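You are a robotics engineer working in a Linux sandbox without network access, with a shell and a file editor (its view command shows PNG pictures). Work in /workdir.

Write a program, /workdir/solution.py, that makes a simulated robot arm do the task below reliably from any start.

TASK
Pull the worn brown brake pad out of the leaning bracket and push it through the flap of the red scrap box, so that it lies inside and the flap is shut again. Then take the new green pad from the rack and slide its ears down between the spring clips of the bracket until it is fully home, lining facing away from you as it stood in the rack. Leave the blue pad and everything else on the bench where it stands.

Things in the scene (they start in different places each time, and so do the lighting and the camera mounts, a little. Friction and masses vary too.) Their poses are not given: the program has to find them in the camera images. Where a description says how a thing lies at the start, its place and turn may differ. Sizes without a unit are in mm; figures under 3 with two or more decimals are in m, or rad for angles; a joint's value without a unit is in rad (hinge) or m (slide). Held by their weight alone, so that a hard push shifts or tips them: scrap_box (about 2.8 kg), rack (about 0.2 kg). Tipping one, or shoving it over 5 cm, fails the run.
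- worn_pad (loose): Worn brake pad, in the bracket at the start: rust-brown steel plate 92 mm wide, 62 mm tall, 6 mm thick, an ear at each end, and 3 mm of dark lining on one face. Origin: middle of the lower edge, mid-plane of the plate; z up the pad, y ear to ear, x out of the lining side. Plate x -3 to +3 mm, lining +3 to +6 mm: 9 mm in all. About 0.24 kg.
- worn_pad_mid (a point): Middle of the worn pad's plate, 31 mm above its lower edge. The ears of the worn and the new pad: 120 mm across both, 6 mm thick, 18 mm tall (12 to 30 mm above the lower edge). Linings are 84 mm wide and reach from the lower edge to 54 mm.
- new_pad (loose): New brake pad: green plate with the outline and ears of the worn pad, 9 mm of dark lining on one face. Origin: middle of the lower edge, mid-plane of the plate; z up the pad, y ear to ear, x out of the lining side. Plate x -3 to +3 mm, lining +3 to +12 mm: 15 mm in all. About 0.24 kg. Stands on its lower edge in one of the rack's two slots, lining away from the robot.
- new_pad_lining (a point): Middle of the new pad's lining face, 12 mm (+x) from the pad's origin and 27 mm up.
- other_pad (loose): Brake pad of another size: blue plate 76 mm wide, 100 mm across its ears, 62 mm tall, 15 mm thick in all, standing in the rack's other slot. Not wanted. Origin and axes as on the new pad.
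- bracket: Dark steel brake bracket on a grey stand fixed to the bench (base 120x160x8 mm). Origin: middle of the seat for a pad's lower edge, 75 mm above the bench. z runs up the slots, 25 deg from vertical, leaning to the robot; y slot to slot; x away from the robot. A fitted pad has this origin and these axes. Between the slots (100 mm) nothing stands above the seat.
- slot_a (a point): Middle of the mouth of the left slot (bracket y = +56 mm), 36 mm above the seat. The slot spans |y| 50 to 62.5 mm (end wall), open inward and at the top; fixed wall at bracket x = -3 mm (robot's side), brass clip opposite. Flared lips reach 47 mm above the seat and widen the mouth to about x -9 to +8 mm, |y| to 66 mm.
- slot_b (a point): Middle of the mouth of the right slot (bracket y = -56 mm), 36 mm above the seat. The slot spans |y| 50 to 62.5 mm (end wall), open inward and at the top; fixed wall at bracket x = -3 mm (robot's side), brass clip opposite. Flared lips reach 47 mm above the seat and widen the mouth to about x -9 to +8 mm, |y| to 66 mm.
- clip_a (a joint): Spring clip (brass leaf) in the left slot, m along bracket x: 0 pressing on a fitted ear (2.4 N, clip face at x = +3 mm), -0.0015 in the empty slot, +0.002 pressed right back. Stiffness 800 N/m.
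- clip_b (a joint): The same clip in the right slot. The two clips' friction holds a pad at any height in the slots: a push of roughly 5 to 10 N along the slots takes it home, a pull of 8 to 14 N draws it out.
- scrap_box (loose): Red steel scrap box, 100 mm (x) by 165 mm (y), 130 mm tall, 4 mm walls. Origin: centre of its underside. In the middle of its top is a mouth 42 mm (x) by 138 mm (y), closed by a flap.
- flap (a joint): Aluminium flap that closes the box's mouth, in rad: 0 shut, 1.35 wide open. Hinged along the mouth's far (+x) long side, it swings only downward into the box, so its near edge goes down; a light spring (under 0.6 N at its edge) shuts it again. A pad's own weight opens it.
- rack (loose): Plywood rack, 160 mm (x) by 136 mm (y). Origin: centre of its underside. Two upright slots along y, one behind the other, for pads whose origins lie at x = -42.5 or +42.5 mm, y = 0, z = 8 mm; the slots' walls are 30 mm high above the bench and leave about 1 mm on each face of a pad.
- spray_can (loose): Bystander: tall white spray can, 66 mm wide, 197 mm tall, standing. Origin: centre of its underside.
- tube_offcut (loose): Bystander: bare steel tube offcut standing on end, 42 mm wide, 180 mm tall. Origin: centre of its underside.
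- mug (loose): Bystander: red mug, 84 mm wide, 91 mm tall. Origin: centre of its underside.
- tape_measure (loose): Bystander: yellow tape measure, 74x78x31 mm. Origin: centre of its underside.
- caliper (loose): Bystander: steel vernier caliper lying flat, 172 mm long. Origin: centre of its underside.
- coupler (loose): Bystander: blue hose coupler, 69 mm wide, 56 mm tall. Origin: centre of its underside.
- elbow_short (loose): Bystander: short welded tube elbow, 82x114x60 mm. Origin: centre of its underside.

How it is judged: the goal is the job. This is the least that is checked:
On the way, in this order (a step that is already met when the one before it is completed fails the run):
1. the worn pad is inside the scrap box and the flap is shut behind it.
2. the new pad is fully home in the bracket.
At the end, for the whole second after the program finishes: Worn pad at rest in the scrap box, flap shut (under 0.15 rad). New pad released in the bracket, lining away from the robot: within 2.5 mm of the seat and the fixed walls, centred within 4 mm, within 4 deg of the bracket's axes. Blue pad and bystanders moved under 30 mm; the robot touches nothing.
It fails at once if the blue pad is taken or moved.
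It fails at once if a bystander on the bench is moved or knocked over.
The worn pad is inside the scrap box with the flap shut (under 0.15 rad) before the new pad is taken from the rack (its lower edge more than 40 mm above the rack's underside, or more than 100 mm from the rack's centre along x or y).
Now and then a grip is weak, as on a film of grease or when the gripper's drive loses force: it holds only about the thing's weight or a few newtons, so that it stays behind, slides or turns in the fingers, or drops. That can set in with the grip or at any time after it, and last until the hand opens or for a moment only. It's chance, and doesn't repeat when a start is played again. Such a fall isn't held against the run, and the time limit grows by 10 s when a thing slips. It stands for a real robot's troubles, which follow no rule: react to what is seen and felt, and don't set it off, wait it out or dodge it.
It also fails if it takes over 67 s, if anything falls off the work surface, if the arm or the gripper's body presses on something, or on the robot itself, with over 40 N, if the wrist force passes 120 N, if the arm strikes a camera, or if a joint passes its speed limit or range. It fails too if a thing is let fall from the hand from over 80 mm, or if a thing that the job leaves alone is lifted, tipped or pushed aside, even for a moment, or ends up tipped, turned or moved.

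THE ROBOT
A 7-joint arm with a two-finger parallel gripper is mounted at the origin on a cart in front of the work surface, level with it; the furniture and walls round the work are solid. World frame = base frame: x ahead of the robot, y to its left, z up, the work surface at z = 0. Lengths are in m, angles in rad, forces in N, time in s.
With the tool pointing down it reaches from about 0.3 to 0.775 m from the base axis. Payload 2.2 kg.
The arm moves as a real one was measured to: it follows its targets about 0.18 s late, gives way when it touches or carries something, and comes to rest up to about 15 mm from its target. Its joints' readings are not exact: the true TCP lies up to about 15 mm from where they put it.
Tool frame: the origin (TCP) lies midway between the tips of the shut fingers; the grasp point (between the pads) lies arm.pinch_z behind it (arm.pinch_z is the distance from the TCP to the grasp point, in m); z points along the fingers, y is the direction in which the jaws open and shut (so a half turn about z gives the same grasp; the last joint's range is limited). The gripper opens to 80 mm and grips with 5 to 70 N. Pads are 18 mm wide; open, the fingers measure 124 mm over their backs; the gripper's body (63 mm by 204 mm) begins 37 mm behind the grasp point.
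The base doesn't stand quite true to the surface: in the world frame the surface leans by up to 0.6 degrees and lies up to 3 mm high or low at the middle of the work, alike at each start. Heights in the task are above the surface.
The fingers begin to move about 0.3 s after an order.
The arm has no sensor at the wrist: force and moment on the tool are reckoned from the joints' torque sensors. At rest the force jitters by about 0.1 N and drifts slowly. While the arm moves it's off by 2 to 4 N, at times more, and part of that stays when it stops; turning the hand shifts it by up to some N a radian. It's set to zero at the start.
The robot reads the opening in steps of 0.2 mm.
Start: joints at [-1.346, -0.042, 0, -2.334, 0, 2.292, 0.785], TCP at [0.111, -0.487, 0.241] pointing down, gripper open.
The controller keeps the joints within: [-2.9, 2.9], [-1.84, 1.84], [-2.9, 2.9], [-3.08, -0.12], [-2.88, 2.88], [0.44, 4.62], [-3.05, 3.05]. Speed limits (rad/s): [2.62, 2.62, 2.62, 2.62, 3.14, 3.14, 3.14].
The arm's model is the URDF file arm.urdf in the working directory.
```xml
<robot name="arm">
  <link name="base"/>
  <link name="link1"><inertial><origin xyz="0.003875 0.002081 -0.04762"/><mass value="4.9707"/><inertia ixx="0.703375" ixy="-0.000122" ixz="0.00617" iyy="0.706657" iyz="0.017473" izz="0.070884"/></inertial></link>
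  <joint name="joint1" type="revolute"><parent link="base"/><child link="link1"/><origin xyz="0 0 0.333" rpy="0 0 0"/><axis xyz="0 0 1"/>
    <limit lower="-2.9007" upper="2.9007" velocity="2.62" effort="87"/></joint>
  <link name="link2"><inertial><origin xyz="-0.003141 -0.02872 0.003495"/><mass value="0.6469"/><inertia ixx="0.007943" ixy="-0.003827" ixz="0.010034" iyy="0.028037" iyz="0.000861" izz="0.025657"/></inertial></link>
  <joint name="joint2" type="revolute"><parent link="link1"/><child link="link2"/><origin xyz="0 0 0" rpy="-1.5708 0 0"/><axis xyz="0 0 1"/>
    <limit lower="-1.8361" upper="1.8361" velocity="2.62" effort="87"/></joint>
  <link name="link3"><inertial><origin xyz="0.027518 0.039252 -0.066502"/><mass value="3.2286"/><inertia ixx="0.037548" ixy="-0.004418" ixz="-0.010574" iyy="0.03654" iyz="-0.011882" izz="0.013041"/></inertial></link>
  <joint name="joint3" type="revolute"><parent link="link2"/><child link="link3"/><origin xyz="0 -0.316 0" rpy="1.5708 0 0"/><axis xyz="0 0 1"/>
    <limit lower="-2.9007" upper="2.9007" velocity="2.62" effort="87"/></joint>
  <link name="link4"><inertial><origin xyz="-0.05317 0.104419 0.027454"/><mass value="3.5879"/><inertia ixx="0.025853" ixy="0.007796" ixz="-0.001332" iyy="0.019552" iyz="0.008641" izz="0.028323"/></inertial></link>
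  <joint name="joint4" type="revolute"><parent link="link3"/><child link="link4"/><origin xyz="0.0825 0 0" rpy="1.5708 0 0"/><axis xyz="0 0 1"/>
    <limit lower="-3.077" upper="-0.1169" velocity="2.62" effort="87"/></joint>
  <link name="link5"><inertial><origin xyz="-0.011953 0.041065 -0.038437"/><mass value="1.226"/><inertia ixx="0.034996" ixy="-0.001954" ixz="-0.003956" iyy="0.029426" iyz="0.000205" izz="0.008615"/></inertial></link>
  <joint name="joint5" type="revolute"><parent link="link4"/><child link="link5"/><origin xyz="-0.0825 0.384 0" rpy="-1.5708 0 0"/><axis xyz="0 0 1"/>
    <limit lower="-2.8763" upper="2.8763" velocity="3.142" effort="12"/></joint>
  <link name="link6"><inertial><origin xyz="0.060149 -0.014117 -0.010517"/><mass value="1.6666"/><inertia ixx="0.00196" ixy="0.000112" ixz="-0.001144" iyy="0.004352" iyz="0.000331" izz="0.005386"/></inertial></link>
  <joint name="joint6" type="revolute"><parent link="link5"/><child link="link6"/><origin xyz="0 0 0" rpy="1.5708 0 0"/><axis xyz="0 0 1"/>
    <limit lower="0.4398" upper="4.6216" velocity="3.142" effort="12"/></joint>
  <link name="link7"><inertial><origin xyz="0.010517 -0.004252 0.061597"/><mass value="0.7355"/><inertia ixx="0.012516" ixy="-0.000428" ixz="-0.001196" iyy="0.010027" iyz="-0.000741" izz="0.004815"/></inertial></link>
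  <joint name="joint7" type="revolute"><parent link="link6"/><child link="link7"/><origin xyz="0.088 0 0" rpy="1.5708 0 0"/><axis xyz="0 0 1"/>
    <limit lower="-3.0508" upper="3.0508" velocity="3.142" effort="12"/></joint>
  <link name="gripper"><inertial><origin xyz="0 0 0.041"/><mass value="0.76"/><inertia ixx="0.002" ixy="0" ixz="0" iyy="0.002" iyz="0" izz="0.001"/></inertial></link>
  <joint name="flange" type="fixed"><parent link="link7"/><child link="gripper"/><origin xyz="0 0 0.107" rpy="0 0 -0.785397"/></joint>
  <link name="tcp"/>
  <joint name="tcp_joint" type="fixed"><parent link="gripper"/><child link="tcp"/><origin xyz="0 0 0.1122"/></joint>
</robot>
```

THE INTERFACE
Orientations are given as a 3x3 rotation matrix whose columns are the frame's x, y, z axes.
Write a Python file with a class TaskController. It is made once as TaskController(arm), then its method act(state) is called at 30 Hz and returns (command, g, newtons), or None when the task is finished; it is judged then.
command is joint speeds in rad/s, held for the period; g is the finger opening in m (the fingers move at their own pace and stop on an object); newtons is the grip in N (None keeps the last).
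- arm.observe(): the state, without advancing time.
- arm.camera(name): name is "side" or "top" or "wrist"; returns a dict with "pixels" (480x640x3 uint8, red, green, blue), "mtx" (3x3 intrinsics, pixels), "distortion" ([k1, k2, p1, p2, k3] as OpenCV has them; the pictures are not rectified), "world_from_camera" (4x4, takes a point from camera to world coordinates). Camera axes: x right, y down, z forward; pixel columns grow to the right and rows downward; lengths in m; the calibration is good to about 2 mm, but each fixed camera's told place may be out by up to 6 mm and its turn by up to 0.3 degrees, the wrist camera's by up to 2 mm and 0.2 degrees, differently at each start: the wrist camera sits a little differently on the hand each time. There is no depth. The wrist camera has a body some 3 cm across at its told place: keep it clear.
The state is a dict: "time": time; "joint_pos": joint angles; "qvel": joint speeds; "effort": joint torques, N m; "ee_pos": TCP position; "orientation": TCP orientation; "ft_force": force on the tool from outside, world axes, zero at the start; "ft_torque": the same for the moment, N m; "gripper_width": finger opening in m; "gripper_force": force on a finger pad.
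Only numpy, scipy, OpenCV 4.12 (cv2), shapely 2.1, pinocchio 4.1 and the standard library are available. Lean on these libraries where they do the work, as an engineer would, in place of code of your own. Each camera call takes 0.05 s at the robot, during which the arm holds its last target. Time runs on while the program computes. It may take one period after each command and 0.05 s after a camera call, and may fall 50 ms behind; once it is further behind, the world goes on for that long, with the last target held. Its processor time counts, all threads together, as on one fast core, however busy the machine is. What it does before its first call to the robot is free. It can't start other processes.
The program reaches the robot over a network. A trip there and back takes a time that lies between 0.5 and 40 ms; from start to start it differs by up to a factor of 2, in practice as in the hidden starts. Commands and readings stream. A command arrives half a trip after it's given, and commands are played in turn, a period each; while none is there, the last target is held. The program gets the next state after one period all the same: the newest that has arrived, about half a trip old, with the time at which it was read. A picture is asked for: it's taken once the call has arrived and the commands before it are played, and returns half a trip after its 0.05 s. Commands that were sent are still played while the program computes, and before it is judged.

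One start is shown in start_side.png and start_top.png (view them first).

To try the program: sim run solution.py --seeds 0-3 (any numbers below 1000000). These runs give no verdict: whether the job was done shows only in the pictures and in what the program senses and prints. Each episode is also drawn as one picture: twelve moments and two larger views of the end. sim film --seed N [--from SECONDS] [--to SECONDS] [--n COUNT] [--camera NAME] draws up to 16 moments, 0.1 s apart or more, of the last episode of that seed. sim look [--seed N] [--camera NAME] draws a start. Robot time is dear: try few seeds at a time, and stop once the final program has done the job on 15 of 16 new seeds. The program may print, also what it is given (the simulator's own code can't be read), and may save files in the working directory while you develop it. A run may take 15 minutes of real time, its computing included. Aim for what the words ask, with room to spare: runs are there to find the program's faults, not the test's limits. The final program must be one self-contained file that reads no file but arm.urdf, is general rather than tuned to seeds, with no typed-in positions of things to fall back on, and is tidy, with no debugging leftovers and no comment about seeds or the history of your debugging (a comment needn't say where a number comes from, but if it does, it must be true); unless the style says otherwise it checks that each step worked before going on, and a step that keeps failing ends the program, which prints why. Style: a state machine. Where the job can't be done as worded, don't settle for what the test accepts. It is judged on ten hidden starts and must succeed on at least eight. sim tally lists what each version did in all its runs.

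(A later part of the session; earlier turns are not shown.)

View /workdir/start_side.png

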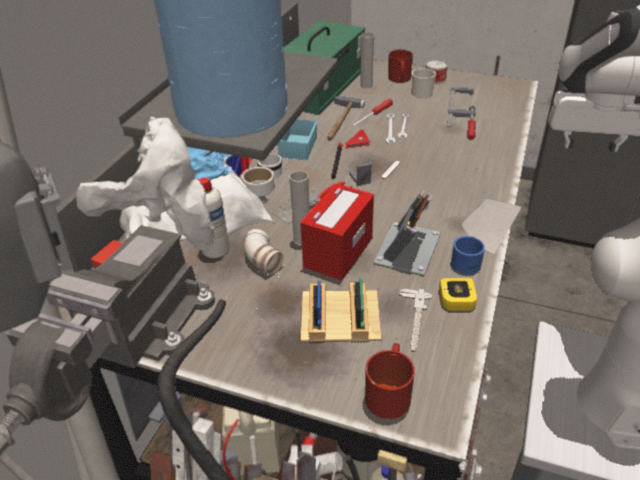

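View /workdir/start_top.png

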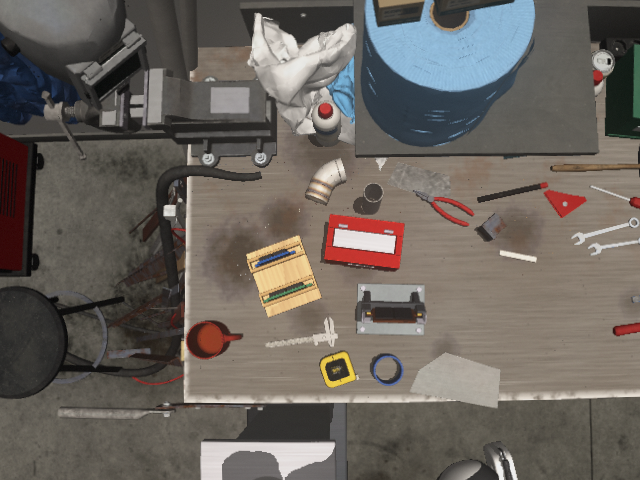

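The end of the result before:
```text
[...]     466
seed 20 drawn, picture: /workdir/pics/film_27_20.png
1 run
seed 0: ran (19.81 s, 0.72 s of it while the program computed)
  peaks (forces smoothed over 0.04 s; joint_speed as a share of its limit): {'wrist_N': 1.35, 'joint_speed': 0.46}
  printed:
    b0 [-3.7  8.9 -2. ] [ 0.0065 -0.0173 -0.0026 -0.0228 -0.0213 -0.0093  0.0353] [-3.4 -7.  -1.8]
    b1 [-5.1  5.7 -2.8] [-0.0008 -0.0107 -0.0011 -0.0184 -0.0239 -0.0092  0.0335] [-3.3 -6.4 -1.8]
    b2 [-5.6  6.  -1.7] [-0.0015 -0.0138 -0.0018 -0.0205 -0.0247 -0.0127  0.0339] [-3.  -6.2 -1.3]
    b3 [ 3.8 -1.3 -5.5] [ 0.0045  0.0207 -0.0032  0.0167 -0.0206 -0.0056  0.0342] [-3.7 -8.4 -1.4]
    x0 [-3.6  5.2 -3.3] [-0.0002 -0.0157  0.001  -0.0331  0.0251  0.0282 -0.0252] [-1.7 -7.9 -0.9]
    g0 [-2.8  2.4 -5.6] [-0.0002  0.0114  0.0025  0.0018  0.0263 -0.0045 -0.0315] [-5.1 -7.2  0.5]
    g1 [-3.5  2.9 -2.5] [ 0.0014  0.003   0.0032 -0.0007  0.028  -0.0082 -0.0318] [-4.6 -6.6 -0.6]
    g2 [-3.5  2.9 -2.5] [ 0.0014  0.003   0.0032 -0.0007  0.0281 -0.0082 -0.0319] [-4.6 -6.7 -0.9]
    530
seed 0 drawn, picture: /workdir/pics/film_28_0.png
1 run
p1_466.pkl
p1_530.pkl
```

```bash
cd /workdir; python3 - <<'E'
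import pickle,cv2,numpy as np
for k in(466,530):
    log,sh=pickle.load(open(f'd/p1_{k}.pkl','rb'))
    ims=[sh[n]['pixels'][...,::-1] for n in 'b0 b1 b2 b3 x0 g0 g1 g2'.split()]+[np.zeros((480,640,3),'u1')]
    cv2.imwrite(f'm{k}.png',np.vstack([np.hstack(ims[i:i+3]) for i in(0,3,6)]))
E
```

View /workdir/m466.png

View /workdir/m530.png

View /workdir/pics/film_27_20.png

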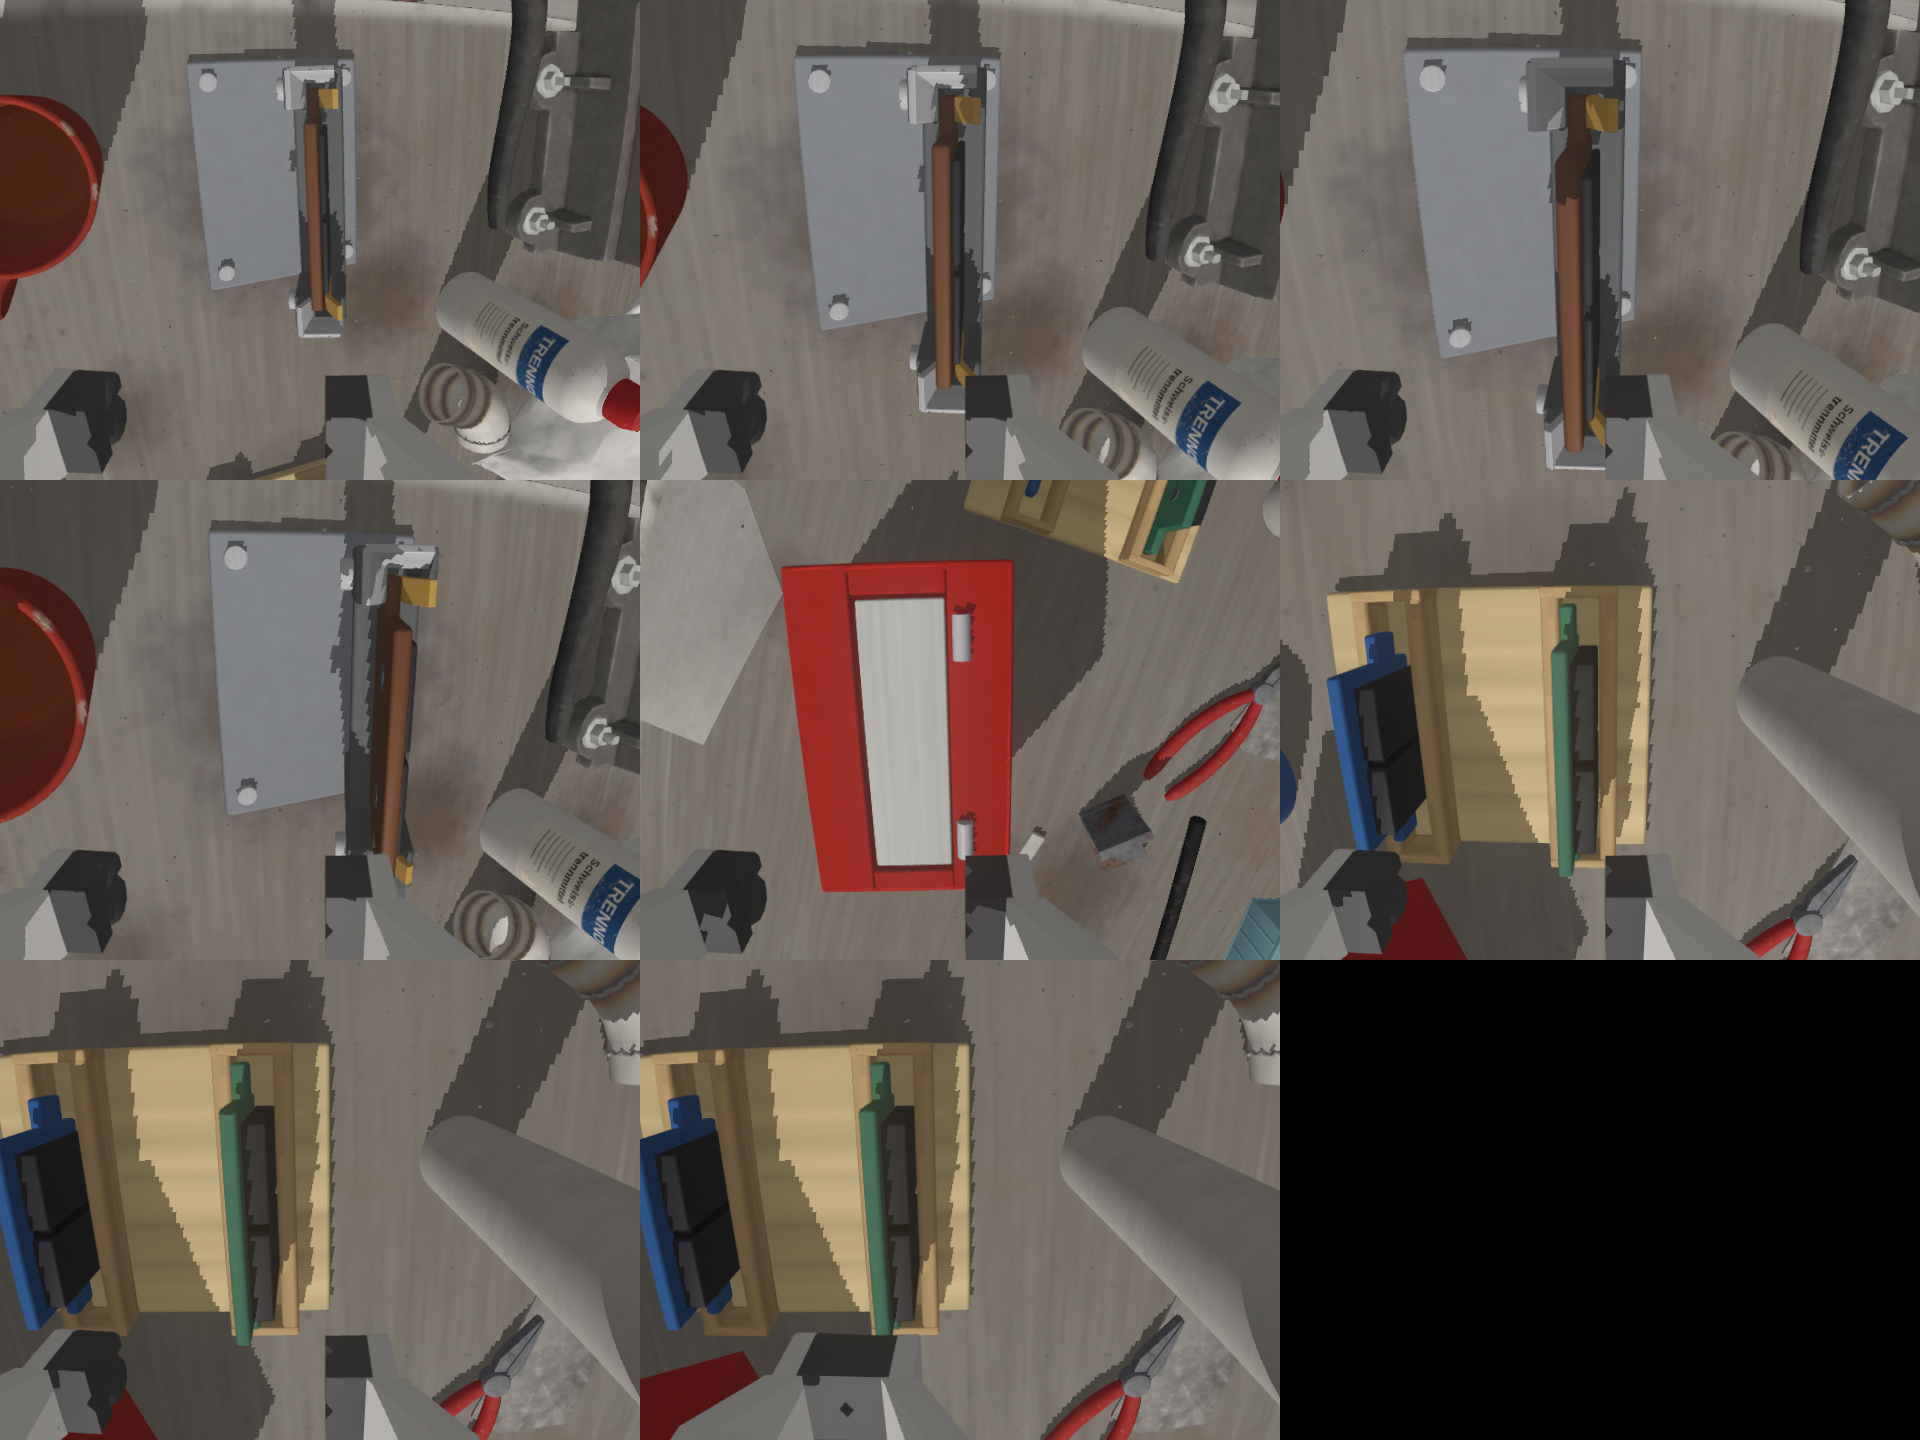

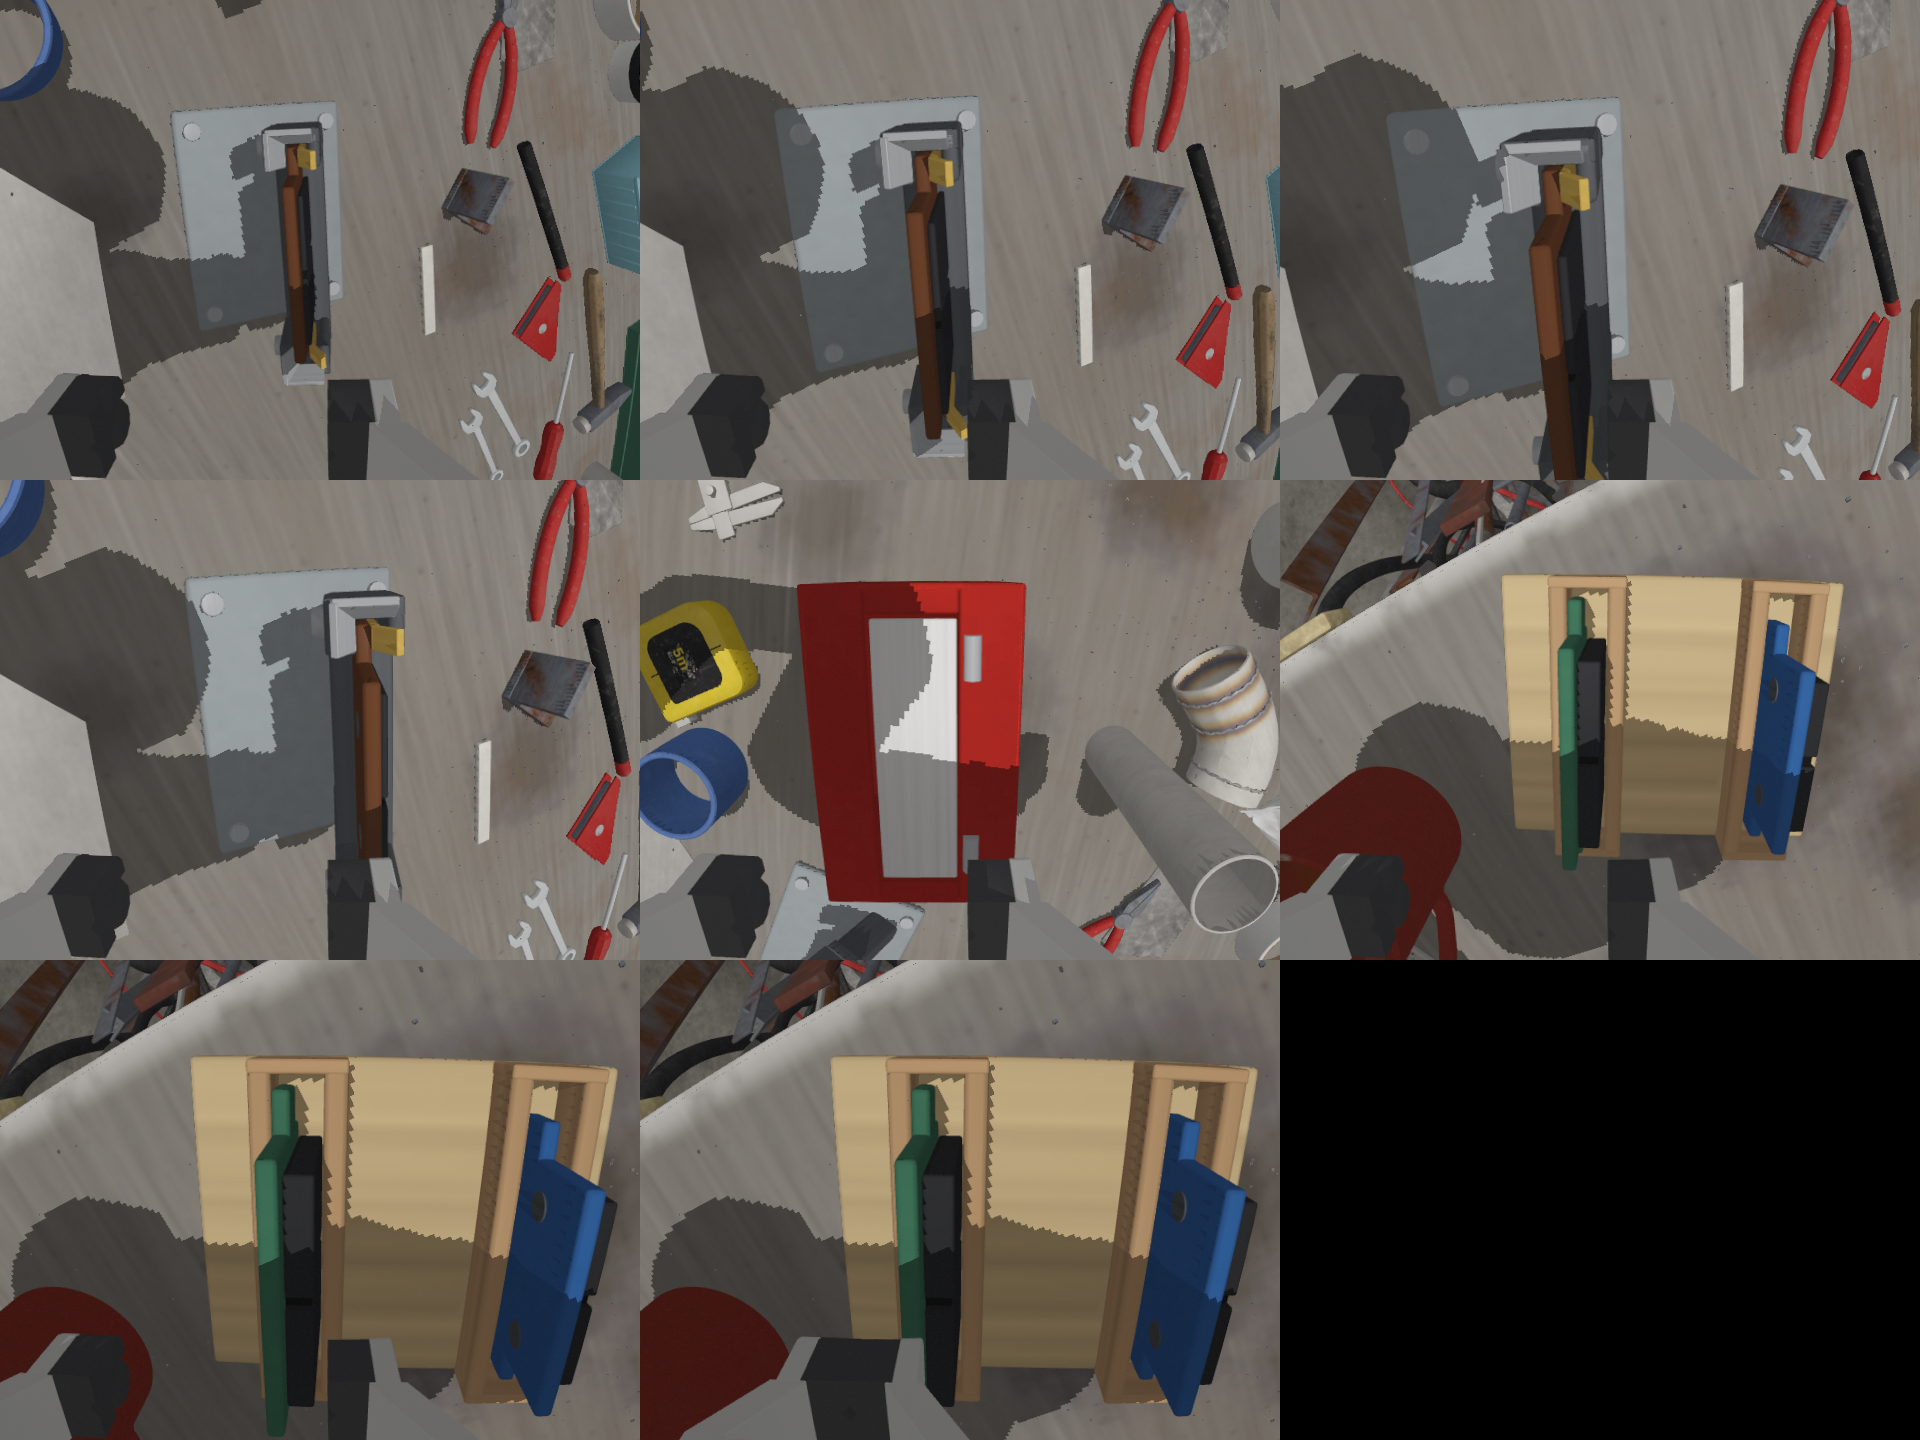

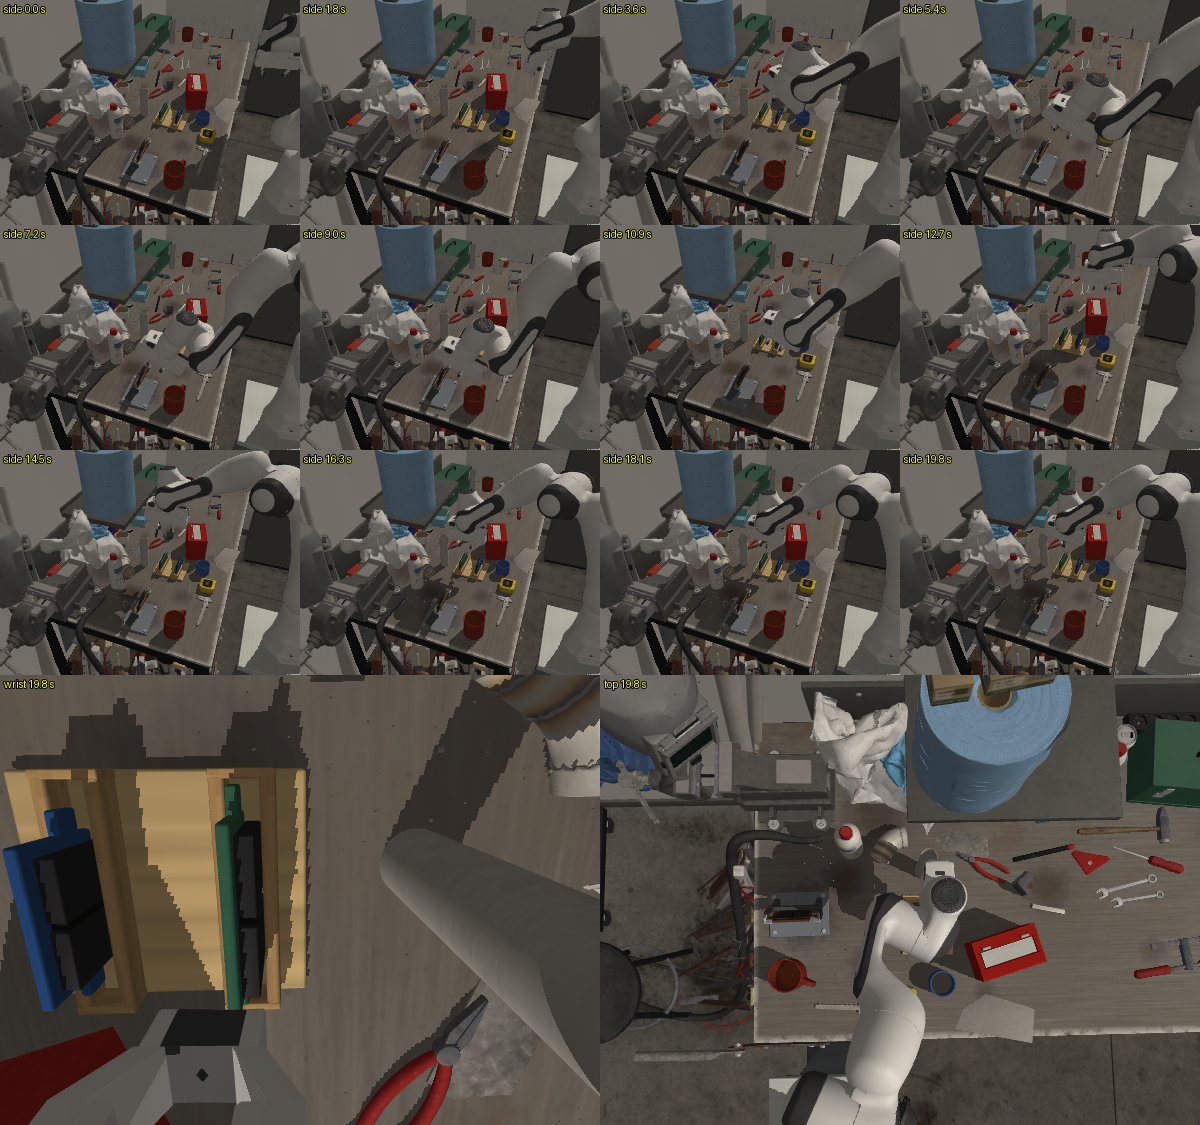

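```bash
cd /workdir; cat > plot.py <<'E'
import cv2,numpy as np
def plot(series,fn,W=1800,H=190):
    rows=[]
    for name,t,ys in series:
        im=np.full((H,W,3),255,'u1');ys=[np.asarray(y) for y in ys];t=np.asarray(t)
        lo,hi=min(y.min() for y in ys),max(y.max() for y in ys)+1e-9
        X=lambda t_:(t_-t[0])/(t[-1]-t[0])*(W-1);Y=lambda y:(H-8)-(y-lo)/(hi-lo)*(H-16)
        for s in range(int(t[0])+1,int(t[-1])+1):
            cv2.line(im,(int(X(s)),0),(int(X(s)),H),(225,225,225));cv2.putText(im,str(s),(int(X(s)),H-3),0,.35,(0,0,0))
        cv2.line(im,(0,int(Y(0))),(W,int(Y(0))),(180,180,180))
        for y,c in zip(ys,[(0,0,255),(0,160,0),(255,0,0),(0,0,0),(200,0,200),(0,170,220),(200,200,0)]):
            cv2.polylines(im,[np.c_[X(t),Y(y)].astype(np.int32)],False,c,1,cv2.LINE_AA)
        cv2.putText(im,f'{name} [{lo:.4g},{hi:.4g}]',(5,15),0,.5,(0,0,0));im[-1]=0;rows.append(im)
    cv2.imwrite(fn,np.vstack(rows))
E
cat > ident.py <<'E'
import pickle,numpy as np,pinocchio as pin
from plot import plot
from scipy.optimize import least_squares
exec(open('core.py').read());exec(open('mot.py').read())
k=Kin()
D=[]
for key in(530,466):
    log,sh=pickle.load(open(f'd/p1_{key}.pkl','rb'))
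    if key==466: log=log[:-90]
    D.append({n:np.array([l[n] for l in log]) for n in('time','joint_pos','qc','qvel','ft_force')})
def simulate(p,d,delay):
    Kq,Kd,fr=p[:7],p[7:14],p[14:21];Kx=np.r_[[p[21]]*3,[p[22]]*3];Kxd=np.r_[[p[23]]*3,[p[24]]*3]
    t=d['time'];q=d['joint_pos'][0].copy();v=np.zeros(7);h=1/120;ts=np.arange(t[0],t[-1],h)
    # target ramps over the period after each command
    tt=np.c_[t,t+DT-1e-4].ravel();qq=np.stack([np.vstack([d['qc'][:1],d['qc'][:-1]]),d['qc']],1).reshape(-1,7)
    tt=np.maximum.accumulate(tt)
    QC=np.array([np.interp(ts-delay,tt,qq[:,j]) for j in range(7)]).T;out=[]
    for i,qc in enumerate(QC):
        if i%4==0:
            J=k.jac(q);M=pin.crba(k.model,k.data,q);M=np.triu(M)+np.triu(M,1).T+np.eye(7)*p[26]
            K=J.T*Kx@J+np.diag(Kq);B=J.T*Kxd@J+np.diag(Kd)
        out.append(q)
        b=M@v+h*(K@(qc-q));A=M+h*B
        v=np.linalg.solve(A+h*np.diag(fr/np.maximum(abs(v),2e-3)),b)
        v=np.linalg.solve(A+h*np.diag(fr/np.maximum(abs(v),2e-3)),b)
        q=q+h*v
    out=np.array(out);return np.array([np.interp(t,ts,out[:,j]) for j in range(7)]).T
p0=np.r_[40,30,50,25,35,25,10,4,6,5,5,3,2,1,[1.]*7,400,15,37,2,.03,.1]
def res(x):
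    p=p0*np.exp(x);return np.concatenate([(simulate(p,d,p[25])-d['joint_pos']).ravel() for d in D[:]]+[x*.02])
if __name__=='__main__':
  r=least_squares(res,np.zeros(len(p0)),diff_step=None,x_scale=1,max_nfev=12,jac=lambda x:np.array([(res(x+.02*e)-r0)/.02 for r0 in[res(x)] for e in np.eye(len(x))]).T)
  p=p0*np.exp(r.x);np.set_printoptions(precision=3,suppress=True);print(p[:7],p[7:14],p[14:21],p[21:],np.std(r.fun),sep='\n');np.save('armp.npy',p)
  d=D[0];s=simulate(p,d,p[25])
  plot([(f'j{j+1}',d['time'],[d['qc'][:,j]-d['joint_pos'][:,j],d['qc'][:,j]-s[:,j]]) for j in range(7)]+[('F',d['time'],d['ft_force'].T)],'m.png')
E
time OMP_NUM_THREADS=1 python3 ident.py
```

View /workdir/m.png

```text
[40.211 36.365 83.399 18.713 34.495 28.235 18.122]
[5.324 6.789 6.185 4.279 3.308 2.779 2.222]
[0.728 1.127 0.812 0.91  0.988 0.64  0.722]
[308.925  13.235  31.259   2.136   0.046   0.101]
0.0032770793802964337

real	0m17.605s
user	0m17.413s
sys	0m0.100s
```

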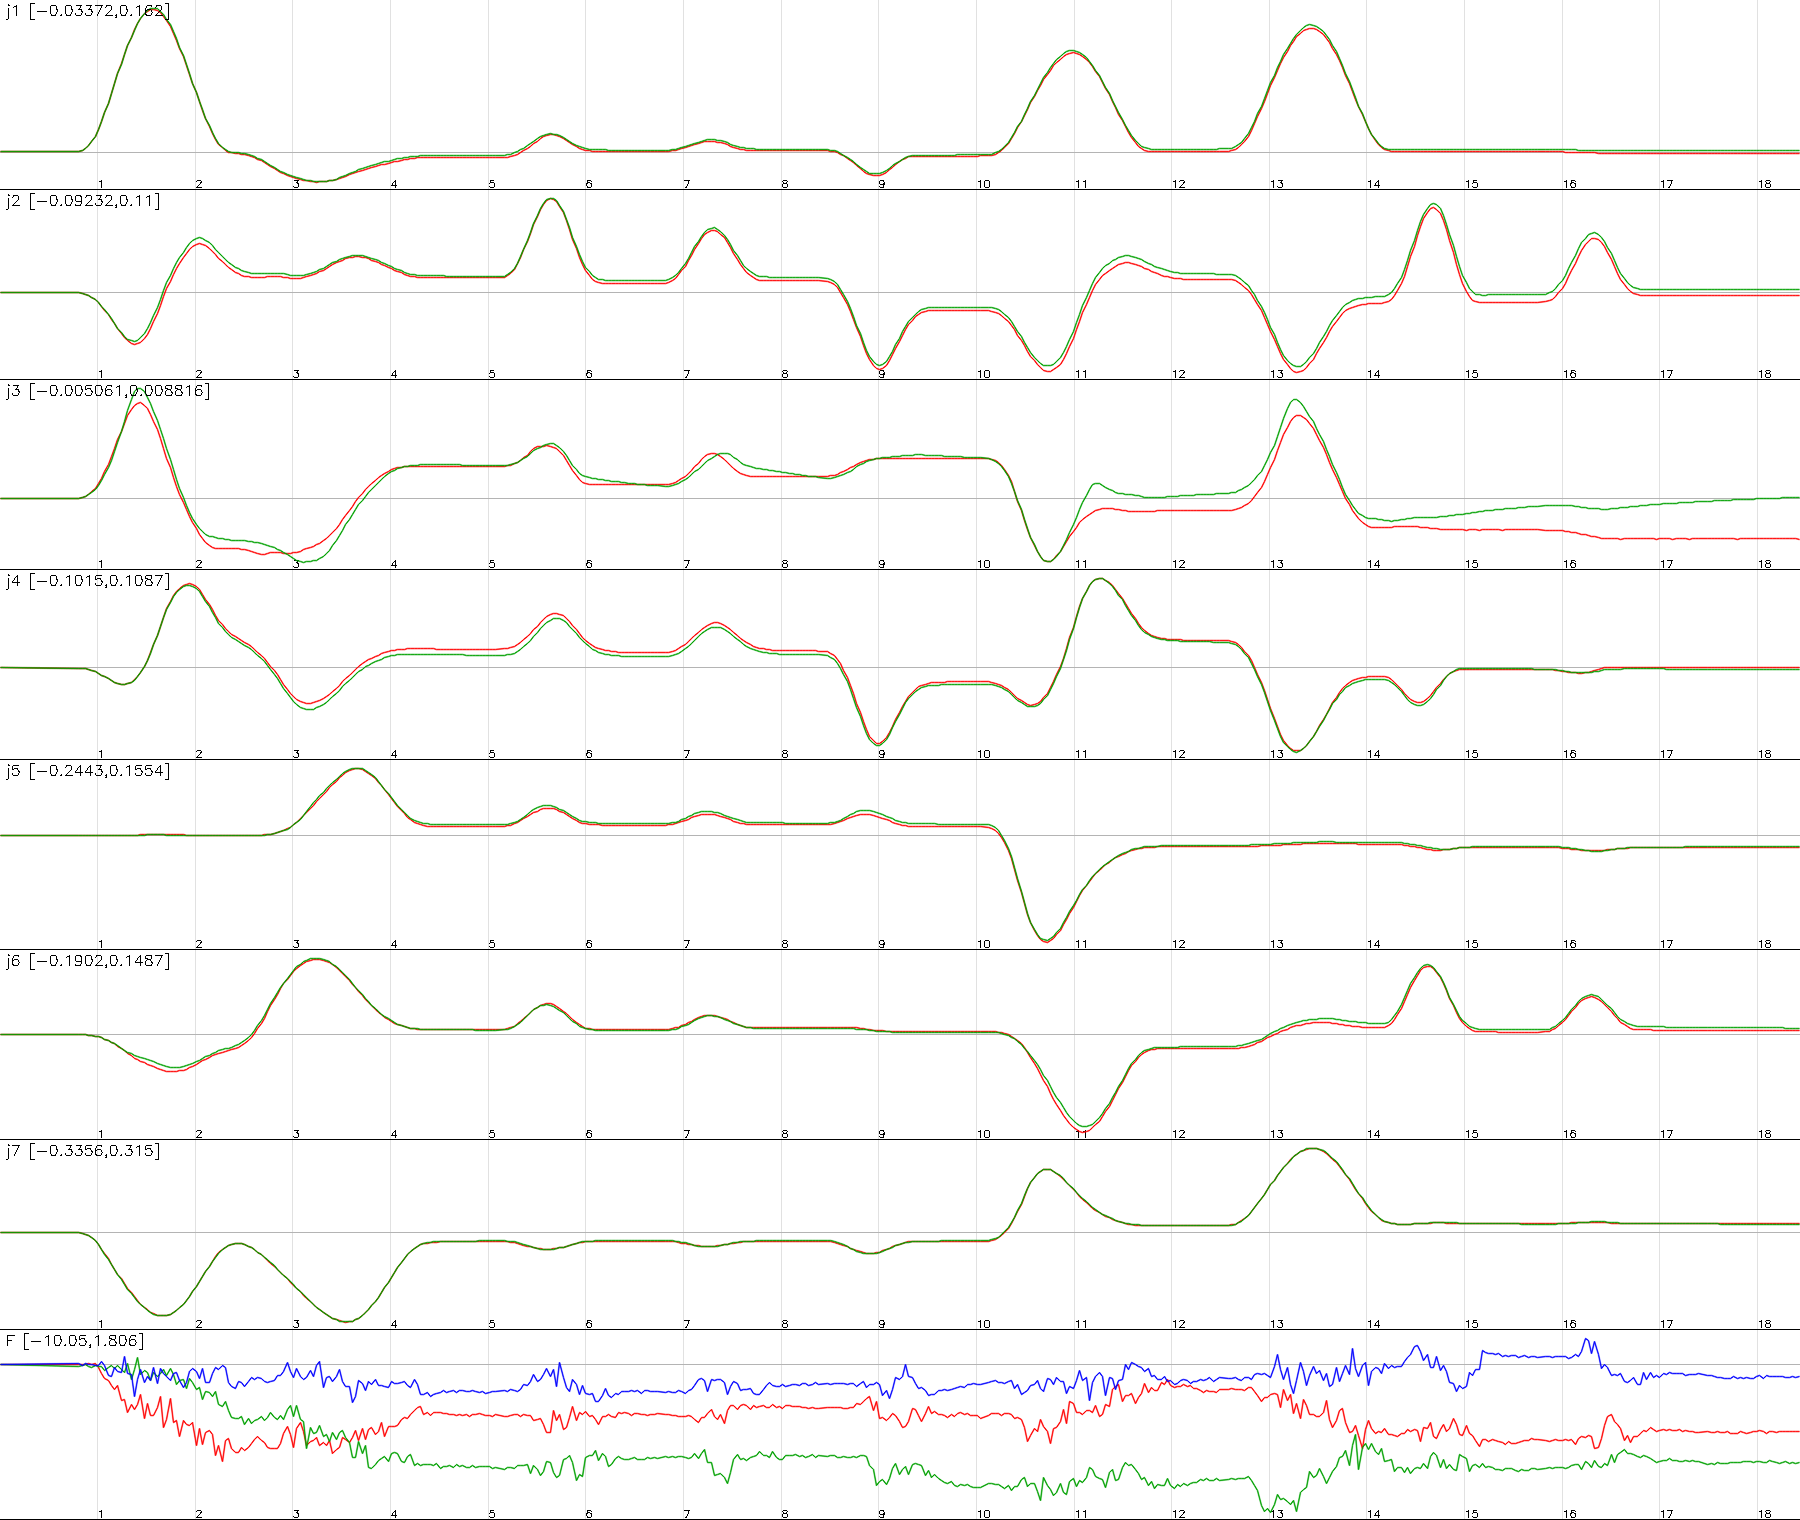

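```bash
cd /workdir; python3 - <<'E'
from core import *
import pickle
rows=[]
for ss in([0,2,10,11],[20,23,13,1]):
  for cam,sl in(('top',np.s_[100:260,240:440]),('side',np.s_[130:290,160:360])):
    rows.append(np.hstack([cv2.resize(pickle.load(open(f'd/start_{s}.pkl','rb'))[cam]['pixels'][sl][...,::-1],None,fx=2.4,fy=2.4,interpolation=2) for s in ss]))
cv2.imwrite('m.png',np.vstack(rows))
E
```

View /workdir/m.png

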